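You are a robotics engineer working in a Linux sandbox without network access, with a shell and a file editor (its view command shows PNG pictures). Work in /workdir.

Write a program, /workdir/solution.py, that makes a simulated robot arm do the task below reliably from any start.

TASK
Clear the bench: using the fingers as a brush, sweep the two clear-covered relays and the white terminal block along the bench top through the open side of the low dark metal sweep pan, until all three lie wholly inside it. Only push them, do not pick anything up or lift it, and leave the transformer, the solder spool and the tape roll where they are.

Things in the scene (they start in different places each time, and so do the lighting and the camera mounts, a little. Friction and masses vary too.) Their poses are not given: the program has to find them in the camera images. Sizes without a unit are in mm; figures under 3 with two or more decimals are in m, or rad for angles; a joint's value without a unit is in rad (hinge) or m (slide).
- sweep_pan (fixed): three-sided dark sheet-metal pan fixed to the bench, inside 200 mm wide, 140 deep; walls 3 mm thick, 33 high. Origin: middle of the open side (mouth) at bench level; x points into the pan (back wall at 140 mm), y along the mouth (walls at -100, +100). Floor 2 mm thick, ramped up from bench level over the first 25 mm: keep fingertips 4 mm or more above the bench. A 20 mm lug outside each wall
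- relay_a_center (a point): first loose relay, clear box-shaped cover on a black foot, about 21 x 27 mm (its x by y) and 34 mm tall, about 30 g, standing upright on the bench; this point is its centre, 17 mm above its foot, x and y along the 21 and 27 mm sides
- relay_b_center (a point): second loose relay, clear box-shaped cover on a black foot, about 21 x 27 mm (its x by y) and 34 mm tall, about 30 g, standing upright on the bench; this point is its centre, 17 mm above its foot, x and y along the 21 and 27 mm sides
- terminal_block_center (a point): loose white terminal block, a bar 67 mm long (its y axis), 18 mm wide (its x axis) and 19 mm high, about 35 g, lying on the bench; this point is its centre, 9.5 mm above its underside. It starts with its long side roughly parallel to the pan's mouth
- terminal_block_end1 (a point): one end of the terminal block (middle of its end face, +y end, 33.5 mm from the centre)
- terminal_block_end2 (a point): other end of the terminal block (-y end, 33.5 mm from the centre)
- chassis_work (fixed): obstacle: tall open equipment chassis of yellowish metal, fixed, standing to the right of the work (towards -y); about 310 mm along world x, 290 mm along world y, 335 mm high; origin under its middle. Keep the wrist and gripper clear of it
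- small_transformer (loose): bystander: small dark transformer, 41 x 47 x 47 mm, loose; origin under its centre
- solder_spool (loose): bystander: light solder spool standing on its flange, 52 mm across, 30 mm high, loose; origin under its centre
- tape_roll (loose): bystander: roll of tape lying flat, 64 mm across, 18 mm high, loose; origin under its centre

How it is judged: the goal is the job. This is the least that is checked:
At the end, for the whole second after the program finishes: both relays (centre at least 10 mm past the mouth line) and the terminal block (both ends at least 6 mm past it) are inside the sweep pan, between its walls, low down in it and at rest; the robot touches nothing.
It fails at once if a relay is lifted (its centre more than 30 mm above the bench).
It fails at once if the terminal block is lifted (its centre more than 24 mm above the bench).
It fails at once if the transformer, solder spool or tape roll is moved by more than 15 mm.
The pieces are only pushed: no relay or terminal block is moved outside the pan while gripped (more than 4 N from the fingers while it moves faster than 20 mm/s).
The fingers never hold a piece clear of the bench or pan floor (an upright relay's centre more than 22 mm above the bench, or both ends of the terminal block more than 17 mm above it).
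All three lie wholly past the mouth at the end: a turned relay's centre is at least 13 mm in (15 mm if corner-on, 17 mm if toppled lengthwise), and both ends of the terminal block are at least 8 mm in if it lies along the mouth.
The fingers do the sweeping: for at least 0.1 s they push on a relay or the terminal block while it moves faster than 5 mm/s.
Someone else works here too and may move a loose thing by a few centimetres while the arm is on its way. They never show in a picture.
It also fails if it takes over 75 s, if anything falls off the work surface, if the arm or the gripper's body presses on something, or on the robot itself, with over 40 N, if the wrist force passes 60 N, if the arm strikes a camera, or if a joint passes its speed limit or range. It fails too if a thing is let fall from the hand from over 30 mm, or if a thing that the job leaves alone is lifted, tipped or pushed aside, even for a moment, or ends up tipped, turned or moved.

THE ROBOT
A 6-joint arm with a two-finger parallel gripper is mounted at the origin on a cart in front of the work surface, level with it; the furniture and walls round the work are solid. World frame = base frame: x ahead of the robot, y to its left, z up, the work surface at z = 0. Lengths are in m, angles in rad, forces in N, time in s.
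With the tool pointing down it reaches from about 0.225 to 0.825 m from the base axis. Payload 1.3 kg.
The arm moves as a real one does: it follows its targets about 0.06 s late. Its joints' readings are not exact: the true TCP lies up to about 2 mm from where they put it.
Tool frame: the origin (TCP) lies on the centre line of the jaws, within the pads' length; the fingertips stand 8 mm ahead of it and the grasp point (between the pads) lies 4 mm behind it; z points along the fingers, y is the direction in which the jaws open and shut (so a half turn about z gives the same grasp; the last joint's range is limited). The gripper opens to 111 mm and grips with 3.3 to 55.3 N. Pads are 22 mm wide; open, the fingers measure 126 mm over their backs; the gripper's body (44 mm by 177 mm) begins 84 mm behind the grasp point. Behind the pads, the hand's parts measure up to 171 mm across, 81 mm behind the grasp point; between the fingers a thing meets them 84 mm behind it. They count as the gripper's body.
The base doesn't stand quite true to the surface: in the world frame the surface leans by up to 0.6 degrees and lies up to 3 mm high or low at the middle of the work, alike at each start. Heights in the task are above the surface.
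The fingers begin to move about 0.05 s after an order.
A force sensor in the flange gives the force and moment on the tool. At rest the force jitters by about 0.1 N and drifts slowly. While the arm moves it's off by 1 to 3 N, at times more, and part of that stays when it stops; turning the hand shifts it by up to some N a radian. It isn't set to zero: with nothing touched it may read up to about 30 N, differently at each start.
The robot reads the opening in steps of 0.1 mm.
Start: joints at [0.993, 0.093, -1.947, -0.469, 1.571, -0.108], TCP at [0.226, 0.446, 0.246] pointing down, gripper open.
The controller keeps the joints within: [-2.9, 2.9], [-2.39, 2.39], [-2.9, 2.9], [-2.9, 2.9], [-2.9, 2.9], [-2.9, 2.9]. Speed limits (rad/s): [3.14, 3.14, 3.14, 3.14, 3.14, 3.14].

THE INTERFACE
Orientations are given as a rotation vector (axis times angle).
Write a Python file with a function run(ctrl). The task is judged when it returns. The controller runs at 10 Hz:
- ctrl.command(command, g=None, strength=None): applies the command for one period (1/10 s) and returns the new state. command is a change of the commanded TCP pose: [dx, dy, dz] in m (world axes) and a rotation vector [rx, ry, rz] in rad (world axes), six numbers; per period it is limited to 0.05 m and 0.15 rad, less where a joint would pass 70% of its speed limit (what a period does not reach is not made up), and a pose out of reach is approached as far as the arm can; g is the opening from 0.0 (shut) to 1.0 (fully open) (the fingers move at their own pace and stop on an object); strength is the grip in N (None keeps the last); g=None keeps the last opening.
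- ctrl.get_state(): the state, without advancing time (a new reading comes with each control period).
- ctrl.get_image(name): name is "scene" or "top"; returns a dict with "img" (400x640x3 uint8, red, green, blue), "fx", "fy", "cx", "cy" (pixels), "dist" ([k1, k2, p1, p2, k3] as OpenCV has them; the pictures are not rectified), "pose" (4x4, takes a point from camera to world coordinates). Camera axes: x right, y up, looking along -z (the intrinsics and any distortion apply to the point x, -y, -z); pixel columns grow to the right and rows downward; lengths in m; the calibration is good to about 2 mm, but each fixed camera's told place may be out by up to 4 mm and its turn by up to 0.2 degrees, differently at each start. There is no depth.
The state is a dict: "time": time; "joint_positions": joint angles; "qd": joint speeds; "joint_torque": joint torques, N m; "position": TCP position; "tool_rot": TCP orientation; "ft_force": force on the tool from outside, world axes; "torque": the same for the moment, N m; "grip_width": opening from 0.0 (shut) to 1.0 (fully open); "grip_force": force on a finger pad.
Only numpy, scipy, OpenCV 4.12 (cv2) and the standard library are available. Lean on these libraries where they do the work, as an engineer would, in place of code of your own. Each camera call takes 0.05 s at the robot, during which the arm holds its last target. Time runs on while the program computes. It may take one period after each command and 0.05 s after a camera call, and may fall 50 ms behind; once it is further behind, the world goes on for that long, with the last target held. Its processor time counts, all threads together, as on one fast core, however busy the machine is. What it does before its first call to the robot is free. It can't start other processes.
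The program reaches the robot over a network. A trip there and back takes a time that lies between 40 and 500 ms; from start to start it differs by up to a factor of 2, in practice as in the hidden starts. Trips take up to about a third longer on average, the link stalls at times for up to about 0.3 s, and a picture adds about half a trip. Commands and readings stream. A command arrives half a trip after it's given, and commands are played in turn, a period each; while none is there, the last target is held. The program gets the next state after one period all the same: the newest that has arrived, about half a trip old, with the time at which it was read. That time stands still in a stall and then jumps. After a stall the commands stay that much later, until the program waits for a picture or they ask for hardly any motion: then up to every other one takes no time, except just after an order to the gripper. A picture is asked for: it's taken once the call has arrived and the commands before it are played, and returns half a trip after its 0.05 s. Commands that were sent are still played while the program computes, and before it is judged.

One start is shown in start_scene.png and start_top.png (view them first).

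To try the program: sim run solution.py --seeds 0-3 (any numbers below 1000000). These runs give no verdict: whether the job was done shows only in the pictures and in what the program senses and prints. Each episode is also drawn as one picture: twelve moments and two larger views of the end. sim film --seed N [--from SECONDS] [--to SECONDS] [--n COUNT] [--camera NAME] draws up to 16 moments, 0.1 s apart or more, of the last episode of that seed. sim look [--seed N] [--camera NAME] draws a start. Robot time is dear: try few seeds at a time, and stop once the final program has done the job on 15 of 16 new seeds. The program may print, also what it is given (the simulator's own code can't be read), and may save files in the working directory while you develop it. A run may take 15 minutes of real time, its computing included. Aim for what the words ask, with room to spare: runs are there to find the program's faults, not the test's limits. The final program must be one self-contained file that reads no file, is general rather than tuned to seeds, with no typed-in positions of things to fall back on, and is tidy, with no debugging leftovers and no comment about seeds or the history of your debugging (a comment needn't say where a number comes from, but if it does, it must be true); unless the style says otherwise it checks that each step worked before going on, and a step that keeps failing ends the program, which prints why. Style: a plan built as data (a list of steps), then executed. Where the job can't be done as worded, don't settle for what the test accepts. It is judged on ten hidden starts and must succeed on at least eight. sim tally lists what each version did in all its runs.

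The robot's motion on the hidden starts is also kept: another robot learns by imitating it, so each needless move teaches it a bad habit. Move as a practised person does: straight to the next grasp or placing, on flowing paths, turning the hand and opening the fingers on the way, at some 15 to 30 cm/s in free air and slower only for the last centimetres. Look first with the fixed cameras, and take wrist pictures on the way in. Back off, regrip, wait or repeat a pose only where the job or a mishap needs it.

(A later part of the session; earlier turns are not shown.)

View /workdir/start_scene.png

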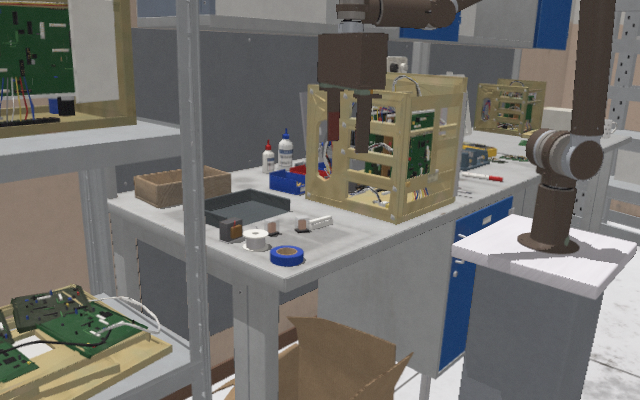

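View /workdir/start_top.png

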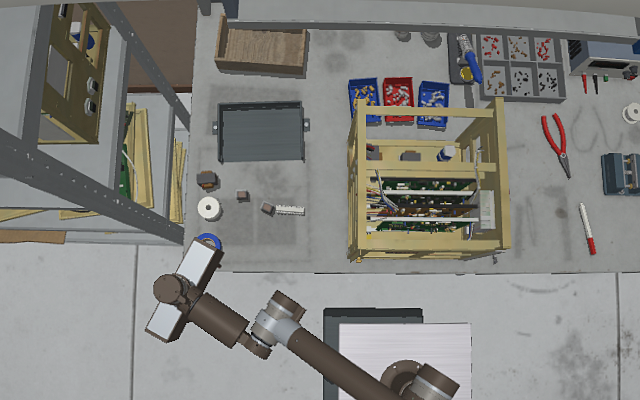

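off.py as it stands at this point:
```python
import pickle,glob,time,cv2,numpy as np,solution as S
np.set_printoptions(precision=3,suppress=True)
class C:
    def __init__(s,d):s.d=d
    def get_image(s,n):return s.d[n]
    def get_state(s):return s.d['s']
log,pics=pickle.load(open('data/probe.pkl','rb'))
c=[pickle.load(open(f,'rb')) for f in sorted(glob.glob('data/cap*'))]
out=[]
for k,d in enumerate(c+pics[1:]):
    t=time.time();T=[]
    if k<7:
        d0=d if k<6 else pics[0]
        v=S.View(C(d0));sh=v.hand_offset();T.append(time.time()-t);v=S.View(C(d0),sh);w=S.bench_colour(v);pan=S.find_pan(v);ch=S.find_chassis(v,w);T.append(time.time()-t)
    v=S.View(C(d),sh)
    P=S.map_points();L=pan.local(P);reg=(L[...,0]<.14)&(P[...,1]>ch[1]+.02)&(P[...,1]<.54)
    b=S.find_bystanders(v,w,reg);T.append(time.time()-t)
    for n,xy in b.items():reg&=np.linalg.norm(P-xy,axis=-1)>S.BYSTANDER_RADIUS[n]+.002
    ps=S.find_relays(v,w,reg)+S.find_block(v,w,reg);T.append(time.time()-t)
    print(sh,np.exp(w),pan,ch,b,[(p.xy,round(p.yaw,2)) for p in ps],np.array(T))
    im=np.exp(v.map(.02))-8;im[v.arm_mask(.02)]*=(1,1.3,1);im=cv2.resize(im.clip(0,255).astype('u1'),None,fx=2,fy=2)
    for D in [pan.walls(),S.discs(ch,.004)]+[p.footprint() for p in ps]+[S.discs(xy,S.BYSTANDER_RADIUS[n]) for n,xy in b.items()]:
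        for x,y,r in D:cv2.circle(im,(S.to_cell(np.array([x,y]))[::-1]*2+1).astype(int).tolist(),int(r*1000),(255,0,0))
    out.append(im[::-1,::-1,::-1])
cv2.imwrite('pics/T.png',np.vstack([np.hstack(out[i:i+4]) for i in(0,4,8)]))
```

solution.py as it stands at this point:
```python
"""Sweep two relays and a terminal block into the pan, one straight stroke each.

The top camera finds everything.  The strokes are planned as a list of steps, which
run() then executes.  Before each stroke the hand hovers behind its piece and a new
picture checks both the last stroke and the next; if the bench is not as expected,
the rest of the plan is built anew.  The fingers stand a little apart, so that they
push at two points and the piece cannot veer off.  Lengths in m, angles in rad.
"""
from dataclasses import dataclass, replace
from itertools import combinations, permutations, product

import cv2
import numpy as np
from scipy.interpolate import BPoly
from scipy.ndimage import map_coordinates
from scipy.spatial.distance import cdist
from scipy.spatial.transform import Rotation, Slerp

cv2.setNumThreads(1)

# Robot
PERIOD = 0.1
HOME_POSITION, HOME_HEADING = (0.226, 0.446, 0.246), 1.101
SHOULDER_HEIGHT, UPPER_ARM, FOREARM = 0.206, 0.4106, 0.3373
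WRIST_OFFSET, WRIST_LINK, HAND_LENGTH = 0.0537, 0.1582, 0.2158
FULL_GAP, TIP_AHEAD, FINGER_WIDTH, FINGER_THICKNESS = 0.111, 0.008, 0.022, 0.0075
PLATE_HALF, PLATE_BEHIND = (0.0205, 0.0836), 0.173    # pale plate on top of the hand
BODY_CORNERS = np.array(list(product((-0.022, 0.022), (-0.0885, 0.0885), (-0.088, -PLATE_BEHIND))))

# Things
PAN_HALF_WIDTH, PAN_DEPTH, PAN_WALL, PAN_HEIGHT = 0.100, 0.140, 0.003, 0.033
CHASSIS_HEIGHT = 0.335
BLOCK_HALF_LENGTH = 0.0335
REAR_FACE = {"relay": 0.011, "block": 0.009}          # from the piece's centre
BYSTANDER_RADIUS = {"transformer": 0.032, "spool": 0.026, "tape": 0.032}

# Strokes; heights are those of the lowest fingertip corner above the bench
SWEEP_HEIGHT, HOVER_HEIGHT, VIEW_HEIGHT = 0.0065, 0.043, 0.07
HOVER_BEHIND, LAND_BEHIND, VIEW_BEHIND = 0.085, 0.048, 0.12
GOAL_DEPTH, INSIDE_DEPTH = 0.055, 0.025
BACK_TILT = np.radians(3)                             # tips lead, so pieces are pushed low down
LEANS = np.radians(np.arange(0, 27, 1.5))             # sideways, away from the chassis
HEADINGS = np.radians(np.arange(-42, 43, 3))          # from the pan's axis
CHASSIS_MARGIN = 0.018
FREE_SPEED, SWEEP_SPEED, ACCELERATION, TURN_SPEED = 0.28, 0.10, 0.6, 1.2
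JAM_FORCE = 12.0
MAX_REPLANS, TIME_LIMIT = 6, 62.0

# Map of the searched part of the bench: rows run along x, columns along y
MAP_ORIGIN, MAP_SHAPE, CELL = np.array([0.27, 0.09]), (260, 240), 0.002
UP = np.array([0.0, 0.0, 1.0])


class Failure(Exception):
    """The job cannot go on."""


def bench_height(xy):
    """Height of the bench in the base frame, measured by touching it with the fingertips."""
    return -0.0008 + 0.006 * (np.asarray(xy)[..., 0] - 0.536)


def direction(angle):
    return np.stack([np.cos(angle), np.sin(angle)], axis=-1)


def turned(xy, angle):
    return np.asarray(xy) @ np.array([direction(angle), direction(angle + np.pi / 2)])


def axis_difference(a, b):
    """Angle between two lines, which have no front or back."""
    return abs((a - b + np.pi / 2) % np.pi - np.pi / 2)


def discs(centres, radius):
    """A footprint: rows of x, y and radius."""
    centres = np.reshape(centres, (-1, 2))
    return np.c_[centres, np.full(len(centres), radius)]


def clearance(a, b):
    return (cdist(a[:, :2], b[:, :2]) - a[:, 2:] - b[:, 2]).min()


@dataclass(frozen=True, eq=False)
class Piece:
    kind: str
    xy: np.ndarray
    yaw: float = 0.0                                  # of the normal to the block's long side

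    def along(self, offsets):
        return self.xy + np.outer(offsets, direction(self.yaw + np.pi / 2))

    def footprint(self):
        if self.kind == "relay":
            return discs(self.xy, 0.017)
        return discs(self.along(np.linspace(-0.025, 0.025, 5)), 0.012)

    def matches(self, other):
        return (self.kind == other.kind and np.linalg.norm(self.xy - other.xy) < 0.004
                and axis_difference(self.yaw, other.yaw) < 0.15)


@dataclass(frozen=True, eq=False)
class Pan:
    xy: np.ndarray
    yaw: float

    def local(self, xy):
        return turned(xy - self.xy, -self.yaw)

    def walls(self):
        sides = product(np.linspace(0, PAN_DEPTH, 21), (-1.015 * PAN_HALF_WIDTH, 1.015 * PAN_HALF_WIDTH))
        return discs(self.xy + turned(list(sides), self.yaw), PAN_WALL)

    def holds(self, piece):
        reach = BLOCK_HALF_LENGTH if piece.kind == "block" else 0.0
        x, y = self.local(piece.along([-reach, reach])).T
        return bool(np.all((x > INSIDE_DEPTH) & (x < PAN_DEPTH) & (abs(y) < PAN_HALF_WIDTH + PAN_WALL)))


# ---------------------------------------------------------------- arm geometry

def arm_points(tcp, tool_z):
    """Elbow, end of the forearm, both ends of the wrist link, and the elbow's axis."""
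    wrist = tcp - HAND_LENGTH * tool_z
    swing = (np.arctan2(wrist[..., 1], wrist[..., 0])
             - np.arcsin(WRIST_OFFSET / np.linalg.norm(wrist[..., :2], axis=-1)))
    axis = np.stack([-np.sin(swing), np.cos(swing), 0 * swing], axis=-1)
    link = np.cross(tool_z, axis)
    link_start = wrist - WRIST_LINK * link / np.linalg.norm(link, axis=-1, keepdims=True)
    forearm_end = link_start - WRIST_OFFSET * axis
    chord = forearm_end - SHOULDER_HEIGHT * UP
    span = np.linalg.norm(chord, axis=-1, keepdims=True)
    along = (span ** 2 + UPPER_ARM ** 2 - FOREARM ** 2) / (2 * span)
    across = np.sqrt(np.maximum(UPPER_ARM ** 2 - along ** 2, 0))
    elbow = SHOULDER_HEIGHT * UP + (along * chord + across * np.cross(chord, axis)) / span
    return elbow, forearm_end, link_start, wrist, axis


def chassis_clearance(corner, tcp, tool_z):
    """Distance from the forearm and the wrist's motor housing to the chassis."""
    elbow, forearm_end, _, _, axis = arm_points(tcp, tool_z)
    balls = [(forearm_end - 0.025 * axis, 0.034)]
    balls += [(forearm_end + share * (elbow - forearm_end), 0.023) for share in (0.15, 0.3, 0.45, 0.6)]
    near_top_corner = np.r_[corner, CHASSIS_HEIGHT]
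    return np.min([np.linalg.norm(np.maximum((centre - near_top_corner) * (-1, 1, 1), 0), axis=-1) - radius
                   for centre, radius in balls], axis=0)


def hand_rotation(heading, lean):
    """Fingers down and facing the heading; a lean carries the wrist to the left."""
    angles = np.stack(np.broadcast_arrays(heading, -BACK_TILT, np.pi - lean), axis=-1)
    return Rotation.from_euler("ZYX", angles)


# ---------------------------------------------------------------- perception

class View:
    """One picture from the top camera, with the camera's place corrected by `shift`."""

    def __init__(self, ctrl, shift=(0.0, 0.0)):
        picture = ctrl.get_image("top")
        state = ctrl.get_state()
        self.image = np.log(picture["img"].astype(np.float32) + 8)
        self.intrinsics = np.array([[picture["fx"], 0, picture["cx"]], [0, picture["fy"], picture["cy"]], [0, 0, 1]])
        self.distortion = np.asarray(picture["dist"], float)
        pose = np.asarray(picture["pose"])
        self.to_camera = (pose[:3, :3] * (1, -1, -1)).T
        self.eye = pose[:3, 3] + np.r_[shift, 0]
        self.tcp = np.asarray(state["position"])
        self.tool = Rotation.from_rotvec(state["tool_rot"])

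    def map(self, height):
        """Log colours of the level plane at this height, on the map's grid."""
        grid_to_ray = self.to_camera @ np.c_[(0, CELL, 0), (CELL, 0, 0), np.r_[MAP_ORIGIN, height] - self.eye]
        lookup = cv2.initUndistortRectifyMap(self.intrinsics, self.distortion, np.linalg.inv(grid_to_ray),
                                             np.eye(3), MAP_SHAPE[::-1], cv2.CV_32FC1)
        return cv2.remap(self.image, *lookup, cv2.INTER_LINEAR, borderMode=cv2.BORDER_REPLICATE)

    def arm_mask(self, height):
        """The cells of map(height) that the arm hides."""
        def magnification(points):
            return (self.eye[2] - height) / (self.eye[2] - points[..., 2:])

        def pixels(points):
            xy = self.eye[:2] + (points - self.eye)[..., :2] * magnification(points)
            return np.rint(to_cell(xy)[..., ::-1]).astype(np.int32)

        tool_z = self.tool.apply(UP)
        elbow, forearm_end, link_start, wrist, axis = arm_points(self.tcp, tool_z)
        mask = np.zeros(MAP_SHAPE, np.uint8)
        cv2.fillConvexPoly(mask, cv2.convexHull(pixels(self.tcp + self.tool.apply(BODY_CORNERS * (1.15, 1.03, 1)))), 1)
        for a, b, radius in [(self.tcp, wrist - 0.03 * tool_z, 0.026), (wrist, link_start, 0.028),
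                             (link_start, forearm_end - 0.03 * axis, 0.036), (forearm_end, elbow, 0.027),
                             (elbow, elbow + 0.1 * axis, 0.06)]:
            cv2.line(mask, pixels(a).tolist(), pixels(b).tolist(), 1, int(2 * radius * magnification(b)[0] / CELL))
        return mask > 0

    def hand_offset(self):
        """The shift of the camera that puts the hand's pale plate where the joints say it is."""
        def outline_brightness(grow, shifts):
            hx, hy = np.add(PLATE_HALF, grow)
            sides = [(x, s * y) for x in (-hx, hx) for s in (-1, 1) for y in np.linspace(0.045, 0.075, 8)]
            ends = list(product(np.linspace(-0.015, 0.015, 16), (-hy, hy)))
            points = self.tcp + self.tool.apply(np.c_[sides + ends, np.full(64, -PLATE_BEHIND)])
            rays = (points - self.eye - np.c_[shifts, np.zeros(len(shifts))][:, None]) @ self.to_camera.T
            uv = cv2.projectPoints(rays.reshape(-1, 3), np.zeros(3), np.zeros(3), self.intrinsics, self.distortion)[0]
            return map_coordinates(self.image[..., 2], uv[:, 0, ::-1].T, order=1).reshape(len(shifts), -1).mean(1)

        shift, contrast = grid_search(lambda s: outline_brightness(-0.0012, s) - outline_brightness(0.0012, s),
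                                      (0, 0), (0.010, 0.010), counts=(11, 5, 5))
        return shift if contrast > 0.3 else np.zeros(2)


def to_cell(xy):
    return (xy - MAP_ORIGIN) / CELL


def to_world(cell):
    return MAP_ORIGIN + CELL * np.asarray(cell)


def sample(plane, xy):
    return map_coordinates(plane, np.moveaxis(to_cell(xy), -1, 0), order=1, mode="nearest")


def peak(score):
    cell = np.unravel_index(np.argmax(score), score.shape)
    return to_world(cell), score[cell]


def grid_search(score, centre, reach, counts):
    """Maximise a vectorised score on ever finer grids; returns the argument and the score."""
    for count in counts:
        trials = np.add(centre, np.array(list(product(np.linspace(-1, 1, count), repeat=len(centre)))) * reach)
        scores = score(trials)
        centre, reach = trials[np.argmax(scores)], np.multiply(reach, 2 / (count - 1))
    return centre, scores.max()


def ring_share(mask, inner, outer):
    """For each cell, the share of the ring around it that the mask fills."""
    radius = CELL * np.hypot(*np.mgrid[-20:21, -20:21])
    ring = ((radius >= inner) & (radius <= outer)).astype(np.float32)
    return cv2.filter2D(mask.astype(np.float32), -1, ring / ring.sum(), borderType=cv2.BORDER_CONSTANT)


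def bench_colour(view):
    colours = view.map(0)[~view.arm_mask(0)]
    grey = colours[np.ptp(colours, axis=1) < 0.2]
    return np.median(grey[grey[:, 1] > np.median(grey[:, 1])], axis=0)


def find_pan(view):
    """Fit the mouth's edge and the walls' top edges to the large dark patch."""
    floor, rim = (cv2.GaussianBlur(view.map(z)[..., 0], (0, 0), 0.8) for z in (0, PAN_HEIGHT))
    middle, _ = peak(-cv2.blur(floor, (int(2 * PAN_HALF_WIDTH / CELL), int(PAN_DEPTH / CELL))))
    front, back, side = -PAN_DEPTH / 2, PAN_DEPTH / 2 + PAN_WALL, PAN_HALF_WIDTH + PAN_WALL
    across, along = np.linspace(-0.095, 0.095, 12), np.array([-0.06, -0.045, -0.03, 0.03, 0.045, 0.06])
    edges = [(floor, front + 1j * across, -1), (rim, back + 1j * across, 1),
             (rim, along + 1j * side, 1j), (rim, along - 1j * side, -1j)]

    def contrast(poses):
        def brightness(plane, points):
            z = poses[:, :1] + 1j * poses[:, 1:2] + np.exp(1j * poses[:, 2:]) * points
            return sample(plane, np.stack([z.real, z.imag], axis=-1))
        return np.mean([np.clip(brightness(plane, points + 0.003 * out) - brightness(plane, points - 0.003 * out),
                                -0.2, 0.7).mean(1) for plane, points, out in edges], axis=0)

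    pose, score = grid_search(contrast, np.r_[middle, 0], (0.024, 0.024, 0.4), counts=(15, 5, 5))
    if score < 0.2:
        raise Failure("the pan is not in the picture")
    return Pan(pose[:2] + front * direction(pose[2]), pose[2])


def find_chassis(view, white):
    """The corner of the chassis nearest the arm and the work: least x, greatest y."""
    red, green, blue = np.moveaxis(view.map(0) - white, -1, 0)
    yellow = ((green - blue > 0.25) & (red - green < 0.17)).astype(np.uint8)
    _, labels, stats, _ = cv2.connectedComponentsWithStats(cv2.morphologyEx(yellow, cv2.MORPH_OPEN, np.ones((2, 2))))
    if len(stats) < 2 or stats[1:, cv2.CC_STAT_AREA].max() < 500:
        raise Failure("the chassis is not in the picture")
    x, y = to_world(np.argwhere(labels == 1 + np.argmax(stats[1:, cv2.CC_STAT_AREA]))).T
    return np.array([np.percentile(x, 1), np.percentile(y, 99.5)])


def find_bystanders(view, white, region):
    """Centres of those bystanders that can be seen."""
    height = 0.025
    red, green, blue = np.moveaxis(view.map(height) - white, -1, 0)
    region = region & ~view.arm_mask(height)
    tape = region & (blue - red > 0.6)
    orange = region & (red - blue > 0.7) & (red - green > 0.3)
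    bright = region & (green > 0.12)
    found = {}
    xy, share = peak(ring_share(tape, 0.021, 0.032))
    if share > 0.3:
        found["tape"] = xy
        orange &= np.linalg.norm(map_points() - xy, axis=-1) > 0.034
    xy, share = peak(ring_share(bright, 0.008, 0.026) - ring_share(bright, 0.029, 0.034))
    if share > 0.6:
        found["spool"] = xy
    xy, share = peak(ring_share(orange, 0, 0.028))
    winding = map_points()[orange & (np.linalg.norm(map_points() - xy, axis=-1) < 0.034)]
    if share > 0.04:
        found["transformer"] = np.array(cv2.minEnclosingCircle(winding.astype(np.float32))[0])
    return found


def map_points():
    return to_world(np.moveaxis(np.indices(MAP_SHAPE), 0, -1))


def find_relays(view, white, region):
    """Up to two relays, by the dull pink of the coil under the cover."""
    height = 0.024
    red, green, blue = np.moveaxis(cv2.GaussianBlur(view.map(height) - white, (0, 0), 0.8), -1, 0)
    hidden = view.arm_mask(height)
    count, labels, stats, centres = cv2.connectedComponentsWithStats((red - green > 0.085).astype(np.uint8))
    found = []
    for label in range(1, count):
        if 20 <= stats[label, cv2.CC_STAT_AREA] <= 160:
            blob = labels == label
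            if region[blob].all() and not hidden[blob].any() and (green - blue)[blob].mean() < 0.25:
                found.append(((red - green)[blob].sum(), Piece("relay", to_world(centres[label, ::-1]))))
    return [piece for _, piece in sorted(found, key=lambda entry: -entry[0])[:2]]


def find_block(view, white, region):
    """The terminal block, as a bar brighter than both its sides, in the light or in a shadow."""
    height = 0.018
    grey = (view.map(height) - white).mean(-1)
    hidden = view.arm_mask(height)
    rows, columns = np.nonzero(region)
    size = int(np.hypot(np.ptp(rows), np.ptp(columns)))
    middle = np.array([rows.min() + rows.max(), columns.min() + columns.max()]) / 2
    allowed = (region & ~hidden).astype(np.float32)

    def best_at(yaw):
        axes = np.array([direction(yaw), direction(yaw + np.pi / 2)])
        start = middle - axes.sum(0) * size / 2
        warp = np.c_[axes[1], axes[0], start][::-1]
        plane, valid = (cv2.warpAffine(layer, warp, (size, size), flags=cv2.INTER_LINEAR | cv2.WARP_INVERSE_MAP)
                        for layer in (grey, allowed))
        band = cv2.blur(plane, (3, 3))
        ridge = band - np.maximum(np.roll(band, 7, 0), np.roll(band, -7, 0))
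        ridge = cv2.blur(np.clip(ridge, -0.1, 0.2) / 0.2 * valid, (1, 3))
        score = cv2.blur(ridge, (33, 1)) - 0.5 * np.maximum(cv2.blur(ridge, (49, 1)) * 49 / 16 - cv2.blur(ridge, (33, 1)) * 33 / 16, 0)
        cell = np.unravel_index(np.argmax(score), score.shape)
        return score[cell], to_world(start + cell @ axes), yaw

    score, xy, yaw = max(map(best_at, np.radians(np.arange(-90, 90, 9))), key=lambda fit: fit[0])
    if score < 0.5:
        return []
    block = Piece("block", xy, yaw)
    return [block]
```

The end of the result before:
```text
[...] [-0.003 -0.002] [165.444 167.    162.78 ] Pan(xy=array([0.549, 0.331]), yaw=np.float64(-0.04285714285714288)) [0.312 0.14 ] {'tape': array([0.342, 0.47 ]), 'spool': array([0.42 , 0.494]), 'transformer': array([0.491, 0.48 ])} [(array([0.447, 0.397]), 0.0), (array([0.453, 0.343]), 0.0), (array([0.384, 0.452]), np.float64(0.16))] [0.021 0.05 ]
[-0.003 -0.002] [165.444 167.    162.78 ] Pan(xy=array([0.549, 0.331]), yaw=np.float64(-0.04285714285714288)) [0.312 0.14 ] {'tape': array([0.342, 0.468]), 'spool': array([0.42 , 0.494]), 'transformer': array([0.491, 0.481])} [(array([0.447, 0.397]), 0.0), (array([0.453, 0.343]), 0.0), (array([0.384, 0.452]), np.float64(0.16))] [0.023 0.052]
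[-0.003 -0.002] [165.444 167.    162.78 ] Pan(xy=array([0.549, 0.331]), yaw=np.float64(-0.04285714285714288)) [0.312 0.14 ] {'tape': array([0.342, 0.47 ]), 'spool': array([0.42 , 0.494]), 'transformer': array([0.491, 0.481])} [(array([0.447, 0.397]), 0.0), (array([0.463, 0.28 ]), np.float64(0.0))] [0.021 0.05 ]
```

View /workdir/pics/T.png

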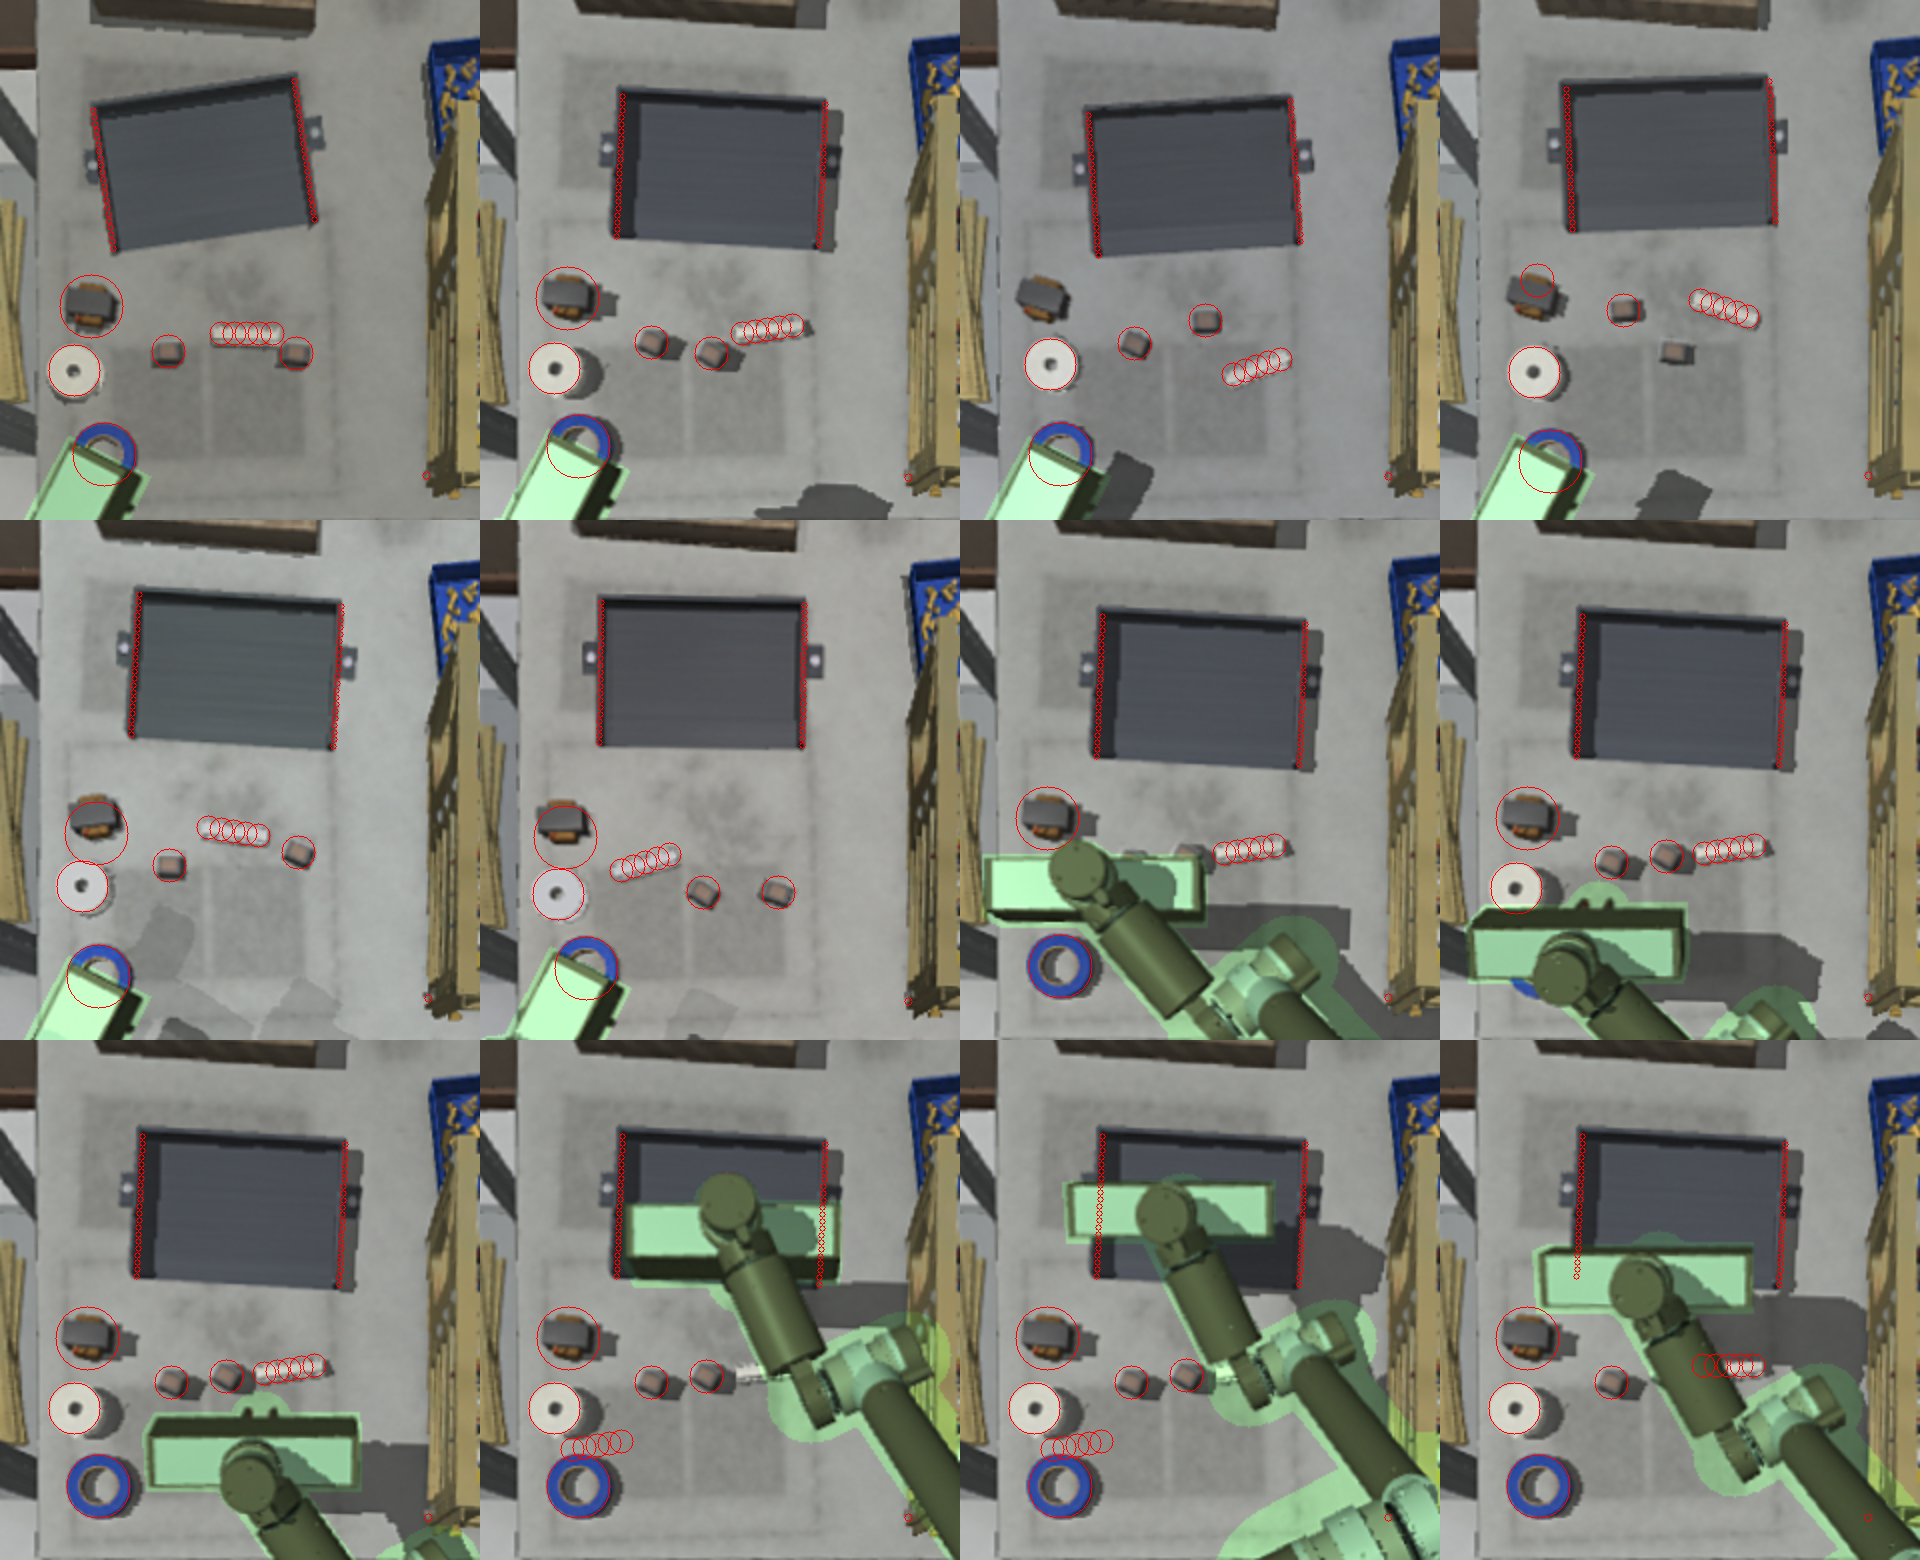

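```bash
cd /workdir; python3 - <<'E'
s=open('solution.py').read()
s=s.replace("orange = region & (red - blue > 0.7) & (red - green > 0.3)","orange = region & (green - blue > 0.25) & (red - green > 0.17)")
s=s.replace("(green - blue)[blob].mean() < 0.25","(green - blue)[blob].max() < 0.25")
s=s.replace("np.array([np.percentile(x, 1), np.percentile(y, 99.5)])","np.array([x.min(), np.percentile(y, 99.8)])")
s=s.replace("axis_difference(self.yaw, other.yaw) < 0.15","axis_difference(self.yaw, other.yaw) < 0.2")
mp='''def map_points():
    return to_world(np.moveaxis(np.indices(MAP_SHAPE), 0, -1))


'''
s=s.replace(mp,'').replace("def sample(plane",mp+"def sample(plane")
s=s[:s.index("def find_block")]+'''def find_block(view, white, region):
    """The terminal block: a dashed bar brighter than both its sides, in light or in shadow."""
    height = 0.018
    grey = (view.map(height) - white).mean(-1)
    hidden = view.arm_mask(height)
    allowed = (region & ~hidden).astype(np.float32)
    cells = np.argwhere(region)
    size, middle = int(np.linalg.norm(np.ptp(cells, axis=0))), (cells.min(0) + cells.max(0)) / 2
    length = int(2 * BLOCK_HALF_LENGTH / CELL)

    def best_at(yaw):
        axes = np.array([direction(yaw), direction(yaw + np.pi / 2)])
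        start = middle - axes.sum(0) * size / 2
        warp = np.c_[axes[1], axes[0], start][::-1]
        plane, valid = (cv2.warpAffine(layer, warp, (size, size), flags=cv2.INTER_LINEAR | cv2.WARP_INVERSE_MAP)
                        for layer in (grey, allowed))
        band = cv2.blur(plane, (3, 3))
        ridge = band - np.maximum(np.roll(band, 7, axis=0), np.roll(band, -7, axis=0))
        ridge = cv2.blur(np.tanh(np.maximum(ridge, -0.05) / 0.2) * valid, (length, 3))
        dashes = cv2.blur(np.minimum(abs(plane - cv2.blur(plane, (3, 1))), 0.06), (length - 8, 9))
        score = ridge * np.minimum(dashes / 0.008, 1)
        cell = np.unravel_index(np.argmax(score), score.shape)
        return score[cell], Piece("block", to_world(start + cell @ axes), yaw)

    score, block = max(map(best_at, np.radians(np.arange(-90, 90, 9))), key=lambda fit: fit[0])
    cut_off = sample(hidden.astype(np.float32), block.along(np.linspace(-1.15, 1.15, 9) * BLOCK_HALF_LENGTH)).any()
    return [block] if score > 0.45 and not cut_off else []


class Bench:
    """What the pictures have shown so far."""

    def __init__(self, ctrl):
        self.ctrl = ctrl
        view = View(ctrl)
        self.camera_shift = view.hand_offset()
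        view.eye[:2] += self.camera_shift
        self.white = bench_colour(view)
        self.pan = find_pan(view)
        self.chassis = find_chassis(view, self.white)
        self.bystanders, self.pieces, self.hidden = {}, [], []
        self.update(view)

    def look(self):
        self.update(View(self.ctrl, self.camera_shift))

    def update(self, view):
        """Take over what is seen; remember a missing piece only if the arm hides its place."""
        points = map_points()
        depth, across = np.moveaxis(self.pan.local(points), -1, 0)
        region = (depth < PAN_DEPTH + 0.005) & (abs(across) < 0.21) & (points[..., 1] > self.chassis[1] + 0.02)
        self.bystanders.update(find_bystanders(view, self.white, region))
        for x, y, radius in self.bystander_footprints():
            region &= np.linalg.norm(points - (x, y), axis=-1) > radius - 0.002
        seen = find_relays(view, self.white, region) + find_block(view, self.white, region)
        arm = cv2.dilate(view.arm_mask(0.02).astype(np.float32), np.ones((11, 11)))
        self.hidden = [old for old in self.pieces
                       if sample(arm, old.footprint()[:, :2]).any()
                       and not any(new.kind == old.kind and np.linalg.norm(new.xy - old.xy) < 0.02 for new in seen)
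                       and sum(new.kind == old.kind for new in seen) < KINDS.count(old.kind)]
        self.pieces = seen + self.hidden

    def bystander_footprints(self):
        return np.reshape([(*xy, BYSTANDER_RADIUS[name]) for name, xy in self.bystanders.items()], (-1, 3))

    def complete(self):
        return sorted(piece.kind for piece in self.pieces) == KINDS

    def outside(self):
        return [piece for piece in self.pieces if not self.pan.holds(piece)]


# ---------------------------------------------------------------- planning

@dataclass(frozen=True, eq=False)
class Stroke:
    """A straight push of one piece."""
    piece: Piece
    heading: float
    length: float
    lean: float = 0.0

    @property
    def rotation(self):
        return hand_rotation(self.heading, self.lean)

    @property
    def gap(self):
        """Too narrow for a relay to slip through; for the block, as wide as keeps the higher finger on it."""
        if self.piece.kind == "relay":
            return 0.016
        return float(np.clip(0.0065 / max(np.sin(self.lean), 1e-3) - FINGER_THICKNESS, 0.013, 0.036))

    @property
    def finish(self):
        """How far past the piece's start the fingers' middle ends."""
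        return self.length - REAR_FACE[self.piece.kind] - FINGER_WIDTH / 2

    def track(self, distances):
        return self.piece.xy + np.multiply.outer(distances, direction(self.heading))

    def tcp(self, distance, height):
        """The TCP that puts the fingertips this far along the track and this high."""
        xy = self.track(distance)
        corner_drop = (self.gap / 2 + FINGER_THICKNESS) * np.sin(self.lean) + FINGER_WIDTH / 2 * np.sin(BACK_TILT)
        return np.r_[xy, bench_height(xy) + height + corner_drop] - self.rotation.apply(TIP_AHEAD * UP)

    def result(self):
        return Piece(self.piece.kind, self.track(self.length), self.heading)

    def swept_area(self):
        """The footprint of the fingers and of the piece over the whole stroke."""
        side = direction(self.heading + np.pi / 2) * (self.gap + FINGER_THICKNESS) / 2
        fingers = self.track(np.arange(-HOVER_BEHIND + 0.015, self.finish, 0.01))
        shape = self.result().footprint()
        shifts = np.outer(np.arange(0, self.length - 0.01, 0.012), np.r_[direction(self.heading), 0])
        return np.vstack([discs([fingers + side, fingers - side], 0.006), (shape - shifts[:, None]).reshape(-1, 3)])


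def crowding(gap, wanted):
    """The cost of passing something closer than wanted."""
    return (max(wanted - gap, 0) / 0.01) ** 2


def stroke_options(piece, bench):
    """Each safe stroke that ends in the pan, with its swept area and its cost."""
    x, y = bench.pan.local(piece.xy)
    walls, bystanders = bench.pan.walls(), bench.bystander_footprints()
    options = []
    for turn in HEADINGS:
        advance = max(GOAL_DEPTH - x, 0.03)
        if abs(y + advance * np.tan(turn)) > PAN_HALF_WIDTH - 0.02:
            continue
        stroke = Stroke(piece, bench.pan.yaw + turn, advance / np.cos(turn))
        tool_z = hand_rotation(stroke.heading, LEANS).apply(UP)[:, None]
        tips = np.c_[stroke.track(np.linspace(-HOVER_BEHIND, stroke.finish, 12)), np.full(12, 0.01)]
        room = chassis_clearance(bench.chassis, tips - TIP_AHEAD * tool_z, tool_z).min(1)
        if room.max() < CHASSIS_MARGIN:
            continue
        stroke = replace(stroke, lean=LEANS[np.argmax(room >= CHASSIS_MARGIN)])
        area = stroke.swept_area()
        wall_gap = clearance(area, walls)
        bystander_gap = clearance(area, bystanders) if len(bystanders) else np.inf
        if min(wall_gap, bystander_gap) < 0.002:
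            continue
        askew = axis_difference(stroke.heading, piece.yaw) if piece.kind == "block" else 0.0
        cost = (3 * crowding(wall_gap, 0.018) + 5 * crowding(bystander_gap, 0.018)
                + (turn / 0.3) ** 2 + (askew / 0.4) ** 2 + (stroke.lean / 0.3) ** 2)
        options.append((stroke, area, cost))
    if not options:
        raise Failure(f"no safe stroke takes the {piece.kind} at {piece.xy.round(3)} into the pan")
    return options


def choose_strokes(bench, hand):
    """The order and the headings that keep the strokes straightest and clearest of each other."""
    pieces = bench.outside()
    options = [stroke_options(piece, bench) for piece in pieces]
    count = len(pieces)

    def table(values, *axes):
        return np.expand_dims(values, [axis for axis in range(count) if axis not in axes])

    def brushing(i, piece):
        footprint = piece.footprint()
        return np.array([crowding(clearance(area, footprint), 0.008) for _, area, _ in options[i]])

    settled = [piece for piece in bench.pieces if piece not in pieces]
    own = sum(table(np.array([cost for _, _, cost in options[i]]) + sum(brushing(i, p) for p in settled), i)
              for i in range(count))
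    pair = {}
    for first, second in permutations(range(count), 2):
        after = np.array([brushing(second, stroke.result()) for stroke, _, _ in options[first]])
        pair[first, second] = (table(2 * brushing(first, pieces[second]), first)
                               + table(after if first < second else after.T, first, second))

    def best_for(order):
        sideways = abs(np.diff([hand[1]] + [pieces[i].xy[1] for i in order])).sum()
        total = own + sum(pair[both] for both in combinations(order, 2)) + sideways / 0.1
        choice = np.unravel_index(np.argmin(total), total.shape)
        return total.min(), [options[i][choice[i]][0] for i in order]

    return min(map(best_for, permutations(range(count))), key=lambda entry: entry[0])[1]


@dataclass(frozen=True)
class Step:
    action: str
    stroke: Stroke = None


def build_plan(bench, hand):
    """The steps that finish the job from what is now known."""
    if not bench.complete():
        return [Step("stand back"), Step("check")]
    if not bench.outside():
        return [Step("stand back"), Step("check")] if bench.hidden else []
    strokes = choose_strokes(bench, hand)
    plan = [Step(action, stroke) for stroke in strokes for action in ("approach", "check", "sweep")]
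    first = strokes[0]
    ahead, aside = turned(hand[:2] - first.piece.xy, -first.heading)
    in_place = -0.13 < ahead < -LAND_BEHIND - 0.005 and abs(aside) < 0.04 and hand[2] < 0.1
    if in_place and first.piece not in bench.hidden:
        plan = plan[2:]
    return plan + [Step("withdraw", strokes[-1]), Step("check")]


# ---------------------------------------------------------------- motion

def bezier(*controls):
    return BPoly(np.array(controls)[:, None], [0, 1])(np.linspace(0, 1, 80))


class Arm:
    """Streams smooth paths to the controller and keeps track of the commanded pose."""

    def __init__(self, ctrl):
        self.ctrl = ctrl
        self.position = np.array(HOME_POSITION)
        self.rotation = Rotation.from_euler("ZYX", (HOME_HEADING, 0, np.pi))
        self.resynchronise(tolerance=0.015)

    def resynchronise(self, tolerance):
        """Adopt the measured pose if the resting arm is not where it was sent."""
        state = self.ctrl.get_state()
        if np.linalg.norm(state["position"] - self.position) > tolerance and np.abs(state["qd"]).max() < 0.02:
            self.position, self.rotation = np.array(state["position"]), Rotation.from_rotvec(state["tool_rot"])

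    def follow(self, path, speed, rotation, turn_by, gap=None, guarded=False):
        """Run along the path, done turning after `turn_by` metres; False if a guarded move met resistance."""
        distance = np.r_[0, np.cumsum(np.linalg.norm(np.diff(path, axis=0), axis=1))]
        total, angle = distance[-1], (rotation * self.rotation.inv()).magnitude()
        turn_by = max(min(turn_by, total), 1e-6)
        ramp = np.pi / 2 * speed / ACCELERATION
        ramp = min(ramp, np.sqrt(np.pi / 2 * total / ACCELERATION))
        duration = max(total / speed + ramp, 2 * ramp, 2 * angle / TURN_SPEED * total / turn_by, PERIOD)
        times = np.arange(0.5, np.ceil(duration / PERIOD)) * PERIOD
        pace = np.sin(np.pi / 2 * np.minimum(np.minimum(times, times[::-1]) / max(ramp, 1e-6), 1)) ** 2
        reached = total * np.cumsum(pace) / pace.sum()
        points = np.transpose([np.interp(reached, distance, coordinate) for coordinate in path.T])
        shares = np.minimum(reached / turn_by, 1) if total else np.ones(len(times))
        turns = Slerp([0, 1], Rotation.concatenate([self.rotation, rotation]))(shares)
        unloaded = np.array(self.ctrl.get_state()["ft_force"])
        for point, turn in zip(points, turns):
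            state = self.ctrl.command(np.r_[point - self.position, (turn * self.rotation.inv()).as_rotvec()],
                                      g=None if gap is None else gap / FULL_GAP)
            self.position, self.rotation = point, turn
            if guarded and np.linalg.norm(state["ft_force"] - unloaded) > JAM_FORCE:
                self.ctrl.command(np.r_[state["position"] - self.position, 0, 0, 0])
                self.position = np.array(state["position"])
                return False
        return True

    def fly(self, goal, rotation, gap=None):
        """Go to the goal in one arc, which from low down starts back and up, over the pieces."""
        start = self.position
        lift = max(goal[2] + 0.035 - start[2], 0) * (start[2] < goal[2] + 0.02)
        way = goal - start
        backward = -self.rotation.apply((1, 0, 0)) * (1, 1, 0)
        leave = 0.3 * lift * backward + lift * UP if lift else way / 3
        arrive = way * (1, 1, 0) / 4 - min(0.03, np.linalg.norm(way) / 4) * UP
        self.follow(bezier(start, start + leave, goal - arrive, goal), FREE_SPEED, rotation, np.inf, gap)


# ---------------------------------------------------------------- steps
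# Each returns None if the plan still holds, or else what went wrong.

def approach(arm, bench, stroke, rest):
    arm.fly(stroke.tcp(-HOVER_BEHIND, HOVER_HEIGHT), stroke.rotation, stroke.gap)


def check(arm, bench, stroke, rest):
    bench.look()
    arm.resynchronise(tolerance=0.008)
    waiting = [step.stroke for step in rest if step.action == "sweep"]
    if not bench.complete() or (bench.hidden and not waiting):
        return "a piece cannot be seen"
    if len(bench.outside()) != len(waiting):
        return "a piece has not gone into the pan"
    bystanders = bench.bystander_footprints()
    for pending in waiting:
        candidates = [piece for piece in bench.outside() if pending is not stroke or piece not in bench.hidden]
        if not any(map(pending.piece.matches, candidates)):
            return f"the {pending.piece.kind} is not where it was"
        if len(bystanders) and clearance(pending.swept_area(), bystanders) < 0:
            return "a bystander is in the way"


def sweep(arm, bench, stroke, rest):
    start = arm.position
    landing, end = stroke.tcp(-LAND_BEHIND, SWEEP_HEIGHT), stroke.tcp(stroke.finish, SWEEP_HEIGHT)
    run_in = stroke.tcp(-LAND_BEHIND - 0.018, SWEEP_HEIGHT)
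    glide = bezier(start, (start + run_in) / 2, run_in, landing)
    turn_by = np.linalg.norm(landing - start)
    if not arm.follow(np.vstack([glide, end]), SWEEP_SPEED, stroke.rotation, turn_by, stroke.gap, guarded=True):
        stand_back(arm, bench, stroke, rest)
        bench.look()
        return f"the fingers met resistance behind the {stroke.piece.kind}"
    bench.pieces = [stroke.result() if stroke.piece.matches(piece) else piece for piece in bench.pieces]


def withdraw(arm, bench, stroke, rest):
    arm.fly(stroke.tcp(stroke.finish - VIEW_BEHIND, VIEW_HEIGHT), stroke.rotation)


def stand_back(arm, bench, stroke, rest):
    """Clear the camera's view of the whole work by going towards the robot, away from the chassis."""
    goal = np.r_[bench.pan.xy + turned((-0.28, 0.06), 0), 2 * VIEW_HEIGHT]
    arm.fly(goal, hand_rotation(0.0, 0.0))


ACTIONS = {"approach": approach, "check": check, "sweep": sweep, "withdraw": withdraw, "stand back": stand_back}


def clear_the_bench(ctrl):
    arm, bench = Arm(ctrl), Bench(ctrl)
    plan, replans = build_plan(bench, arm.position), 0
    while plan:
        if ctrl.get_state()["time"] > TIME_LIMIT:
            raise Failure("time has run out")
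        step = plan.pop(0)
        trouble = ACTIONS[step.action](arm, bench, step.stroke, plan)
        if trouble:
            replans += 1
            if replans > MAX_REPLANS:
                raise Failure(trouble)
            print(f"Planning again: {trouble}.")
            plan = build_plan(bench, arm.position)
    depths = ", ".join(f"{piece.kind} {1000 * bench.pan.local(piece.xy)[0]:.0f} mm" for piece in bench.pieces)
    print(f"Done; seen past the pan's mouth: {depths}.")


def run(ctrl):
    try:
        clear_the_bench(ctrl)
    except Failure as failure:
        print(f"Stopped: {failure}.")
'''
s=s.replace('BLOCK_HALF_LENGTH = 0.0335\n','KINDS = ["block", "relay", "relay"]\nBLOCK_HALF_LENGTH = 0.0335\n')
open('solution.py','w').write(s)
E
cat > off.py <<'E'
import pickle,glob,time,cv2,numpy as np,solution as S
np.set_printoptions(precision=3,suppress=True)
class C:
    def __init__(s,d):s.d=d
    def get_image(s,n):return s.d[n]
    def get_state(s):return s.d['s']
def draw(v,b,plan=()):
    im=np.exp(v.map(.02))-8;im[v.arm_mask(.02)]*=(1,1.15,1);im=cv2.resize(im.clip(0,255).astype('u1'),None,fx=2,fy=2)
    def dd(D,c):
        for x,y,r in D:cv2.circle(im,(S.to_cell(np.array([x,y]))[::-1]*2+1).astype(int).tolist(),int(r*1000),c)
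    for D in [b.pan.walls(),S.discs(b.chassis,.004),b.bystander_footprints()]:dd(D,(255,0,0))
    for p in b.pieces:dd(p.footprint()[[0,-1]],(255,255,0) if p in b.hidden else (255,0,0))
    for st in plan:
        if st.action=='sweep':dd(st.stroke.result().footprint(),(0,255,0));dd(S.discs(st.stroke.track(np.linspace(-.085,st.stroke.length,20)),.001),(0,0,255))
    return im[::-1,::-1,::-1]
if __name__=='__main__':
  log,pics=pickle.load(open('data/probe.pkl','rb'))
  c=[pickle.load(open(f,'rb')) for f in sorted(glob.glob('data/cap*'))]
  out=[]
  for k,d in enumerate(c+pics[1:]):
    t=time.time();plan=()
    if k<7:b=S.Bench(C(d if k<6 else pics[0]))
    if k>5:b.ctrl=C(d);b.look()
    t1=time.time()-t
    if k<6:plan=S.build_plan(b,d['s']['position'])
    print(round(t1,3),round(time.time()-t,3),[(s.stroke.piece.kind,np.degrees([s.stroke.heading,s.stroke.lean]),round(s.stroke.gap,3)) for s in plan if s.action=='sweep'])
    out.append(draw(S.View(C(d),b.camera_shift),b,plan))
  cv2.imwrite('pics/T.png',np.vstack([np.hstack(out[i:i+4]) for i in(0,4,8)]))
E
python3 off.py
```

View /workdir/pics/T.png

```text
0.089 0.119 [('relay', array([8.185, 0.   ]), 0.016), ('block', array([14.185, 13.5  ]), 0.02), ('relay', array([ 8.185, 24.   ]), 0.016)]
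0.079 0.112 [('relay', array([-2.456,  0.   ]), 0.016), ('relay', array([3.544, 4.5  ]), 0.016), ('block', array([ 3.544, 19.5  ]), 0.013)]
0.078 0.116 [('relay', array([-1.907,  0.   ]), 0.016), ('relay', array([-19.907,  12.   ]), 0.016), ('block', array([19.093, 24.   ]), 0.013)]
0.078 0.11 [('relay', array([5.456, 0.   ]), 0.016), ('block', array([ 2.456, 18.   ]), 0.014), ('relay', array([5.456, 6.   ]), 0.016)]
0.078 0.109 [('relay', array([-0.274,  0.   ]), 0.016), ('block', array([-0.274,  4.5  ]), 0.036), ('relay', array([-0.274, 21.   ]), 0.016)]
0.078 0.108 [('block', array([-3.819,  0.   ]), 0.036), ('relay', array([-3.819,  1.5  ]), 0.016), ('relay', array([ 5.181, 21.   ]), 0.016)]
0.128 0.128 []
0.051 0.051 []
0.052 0.052 []
0.05 0.05 []
0.052 0.052 []
0.052 0.052 []
```

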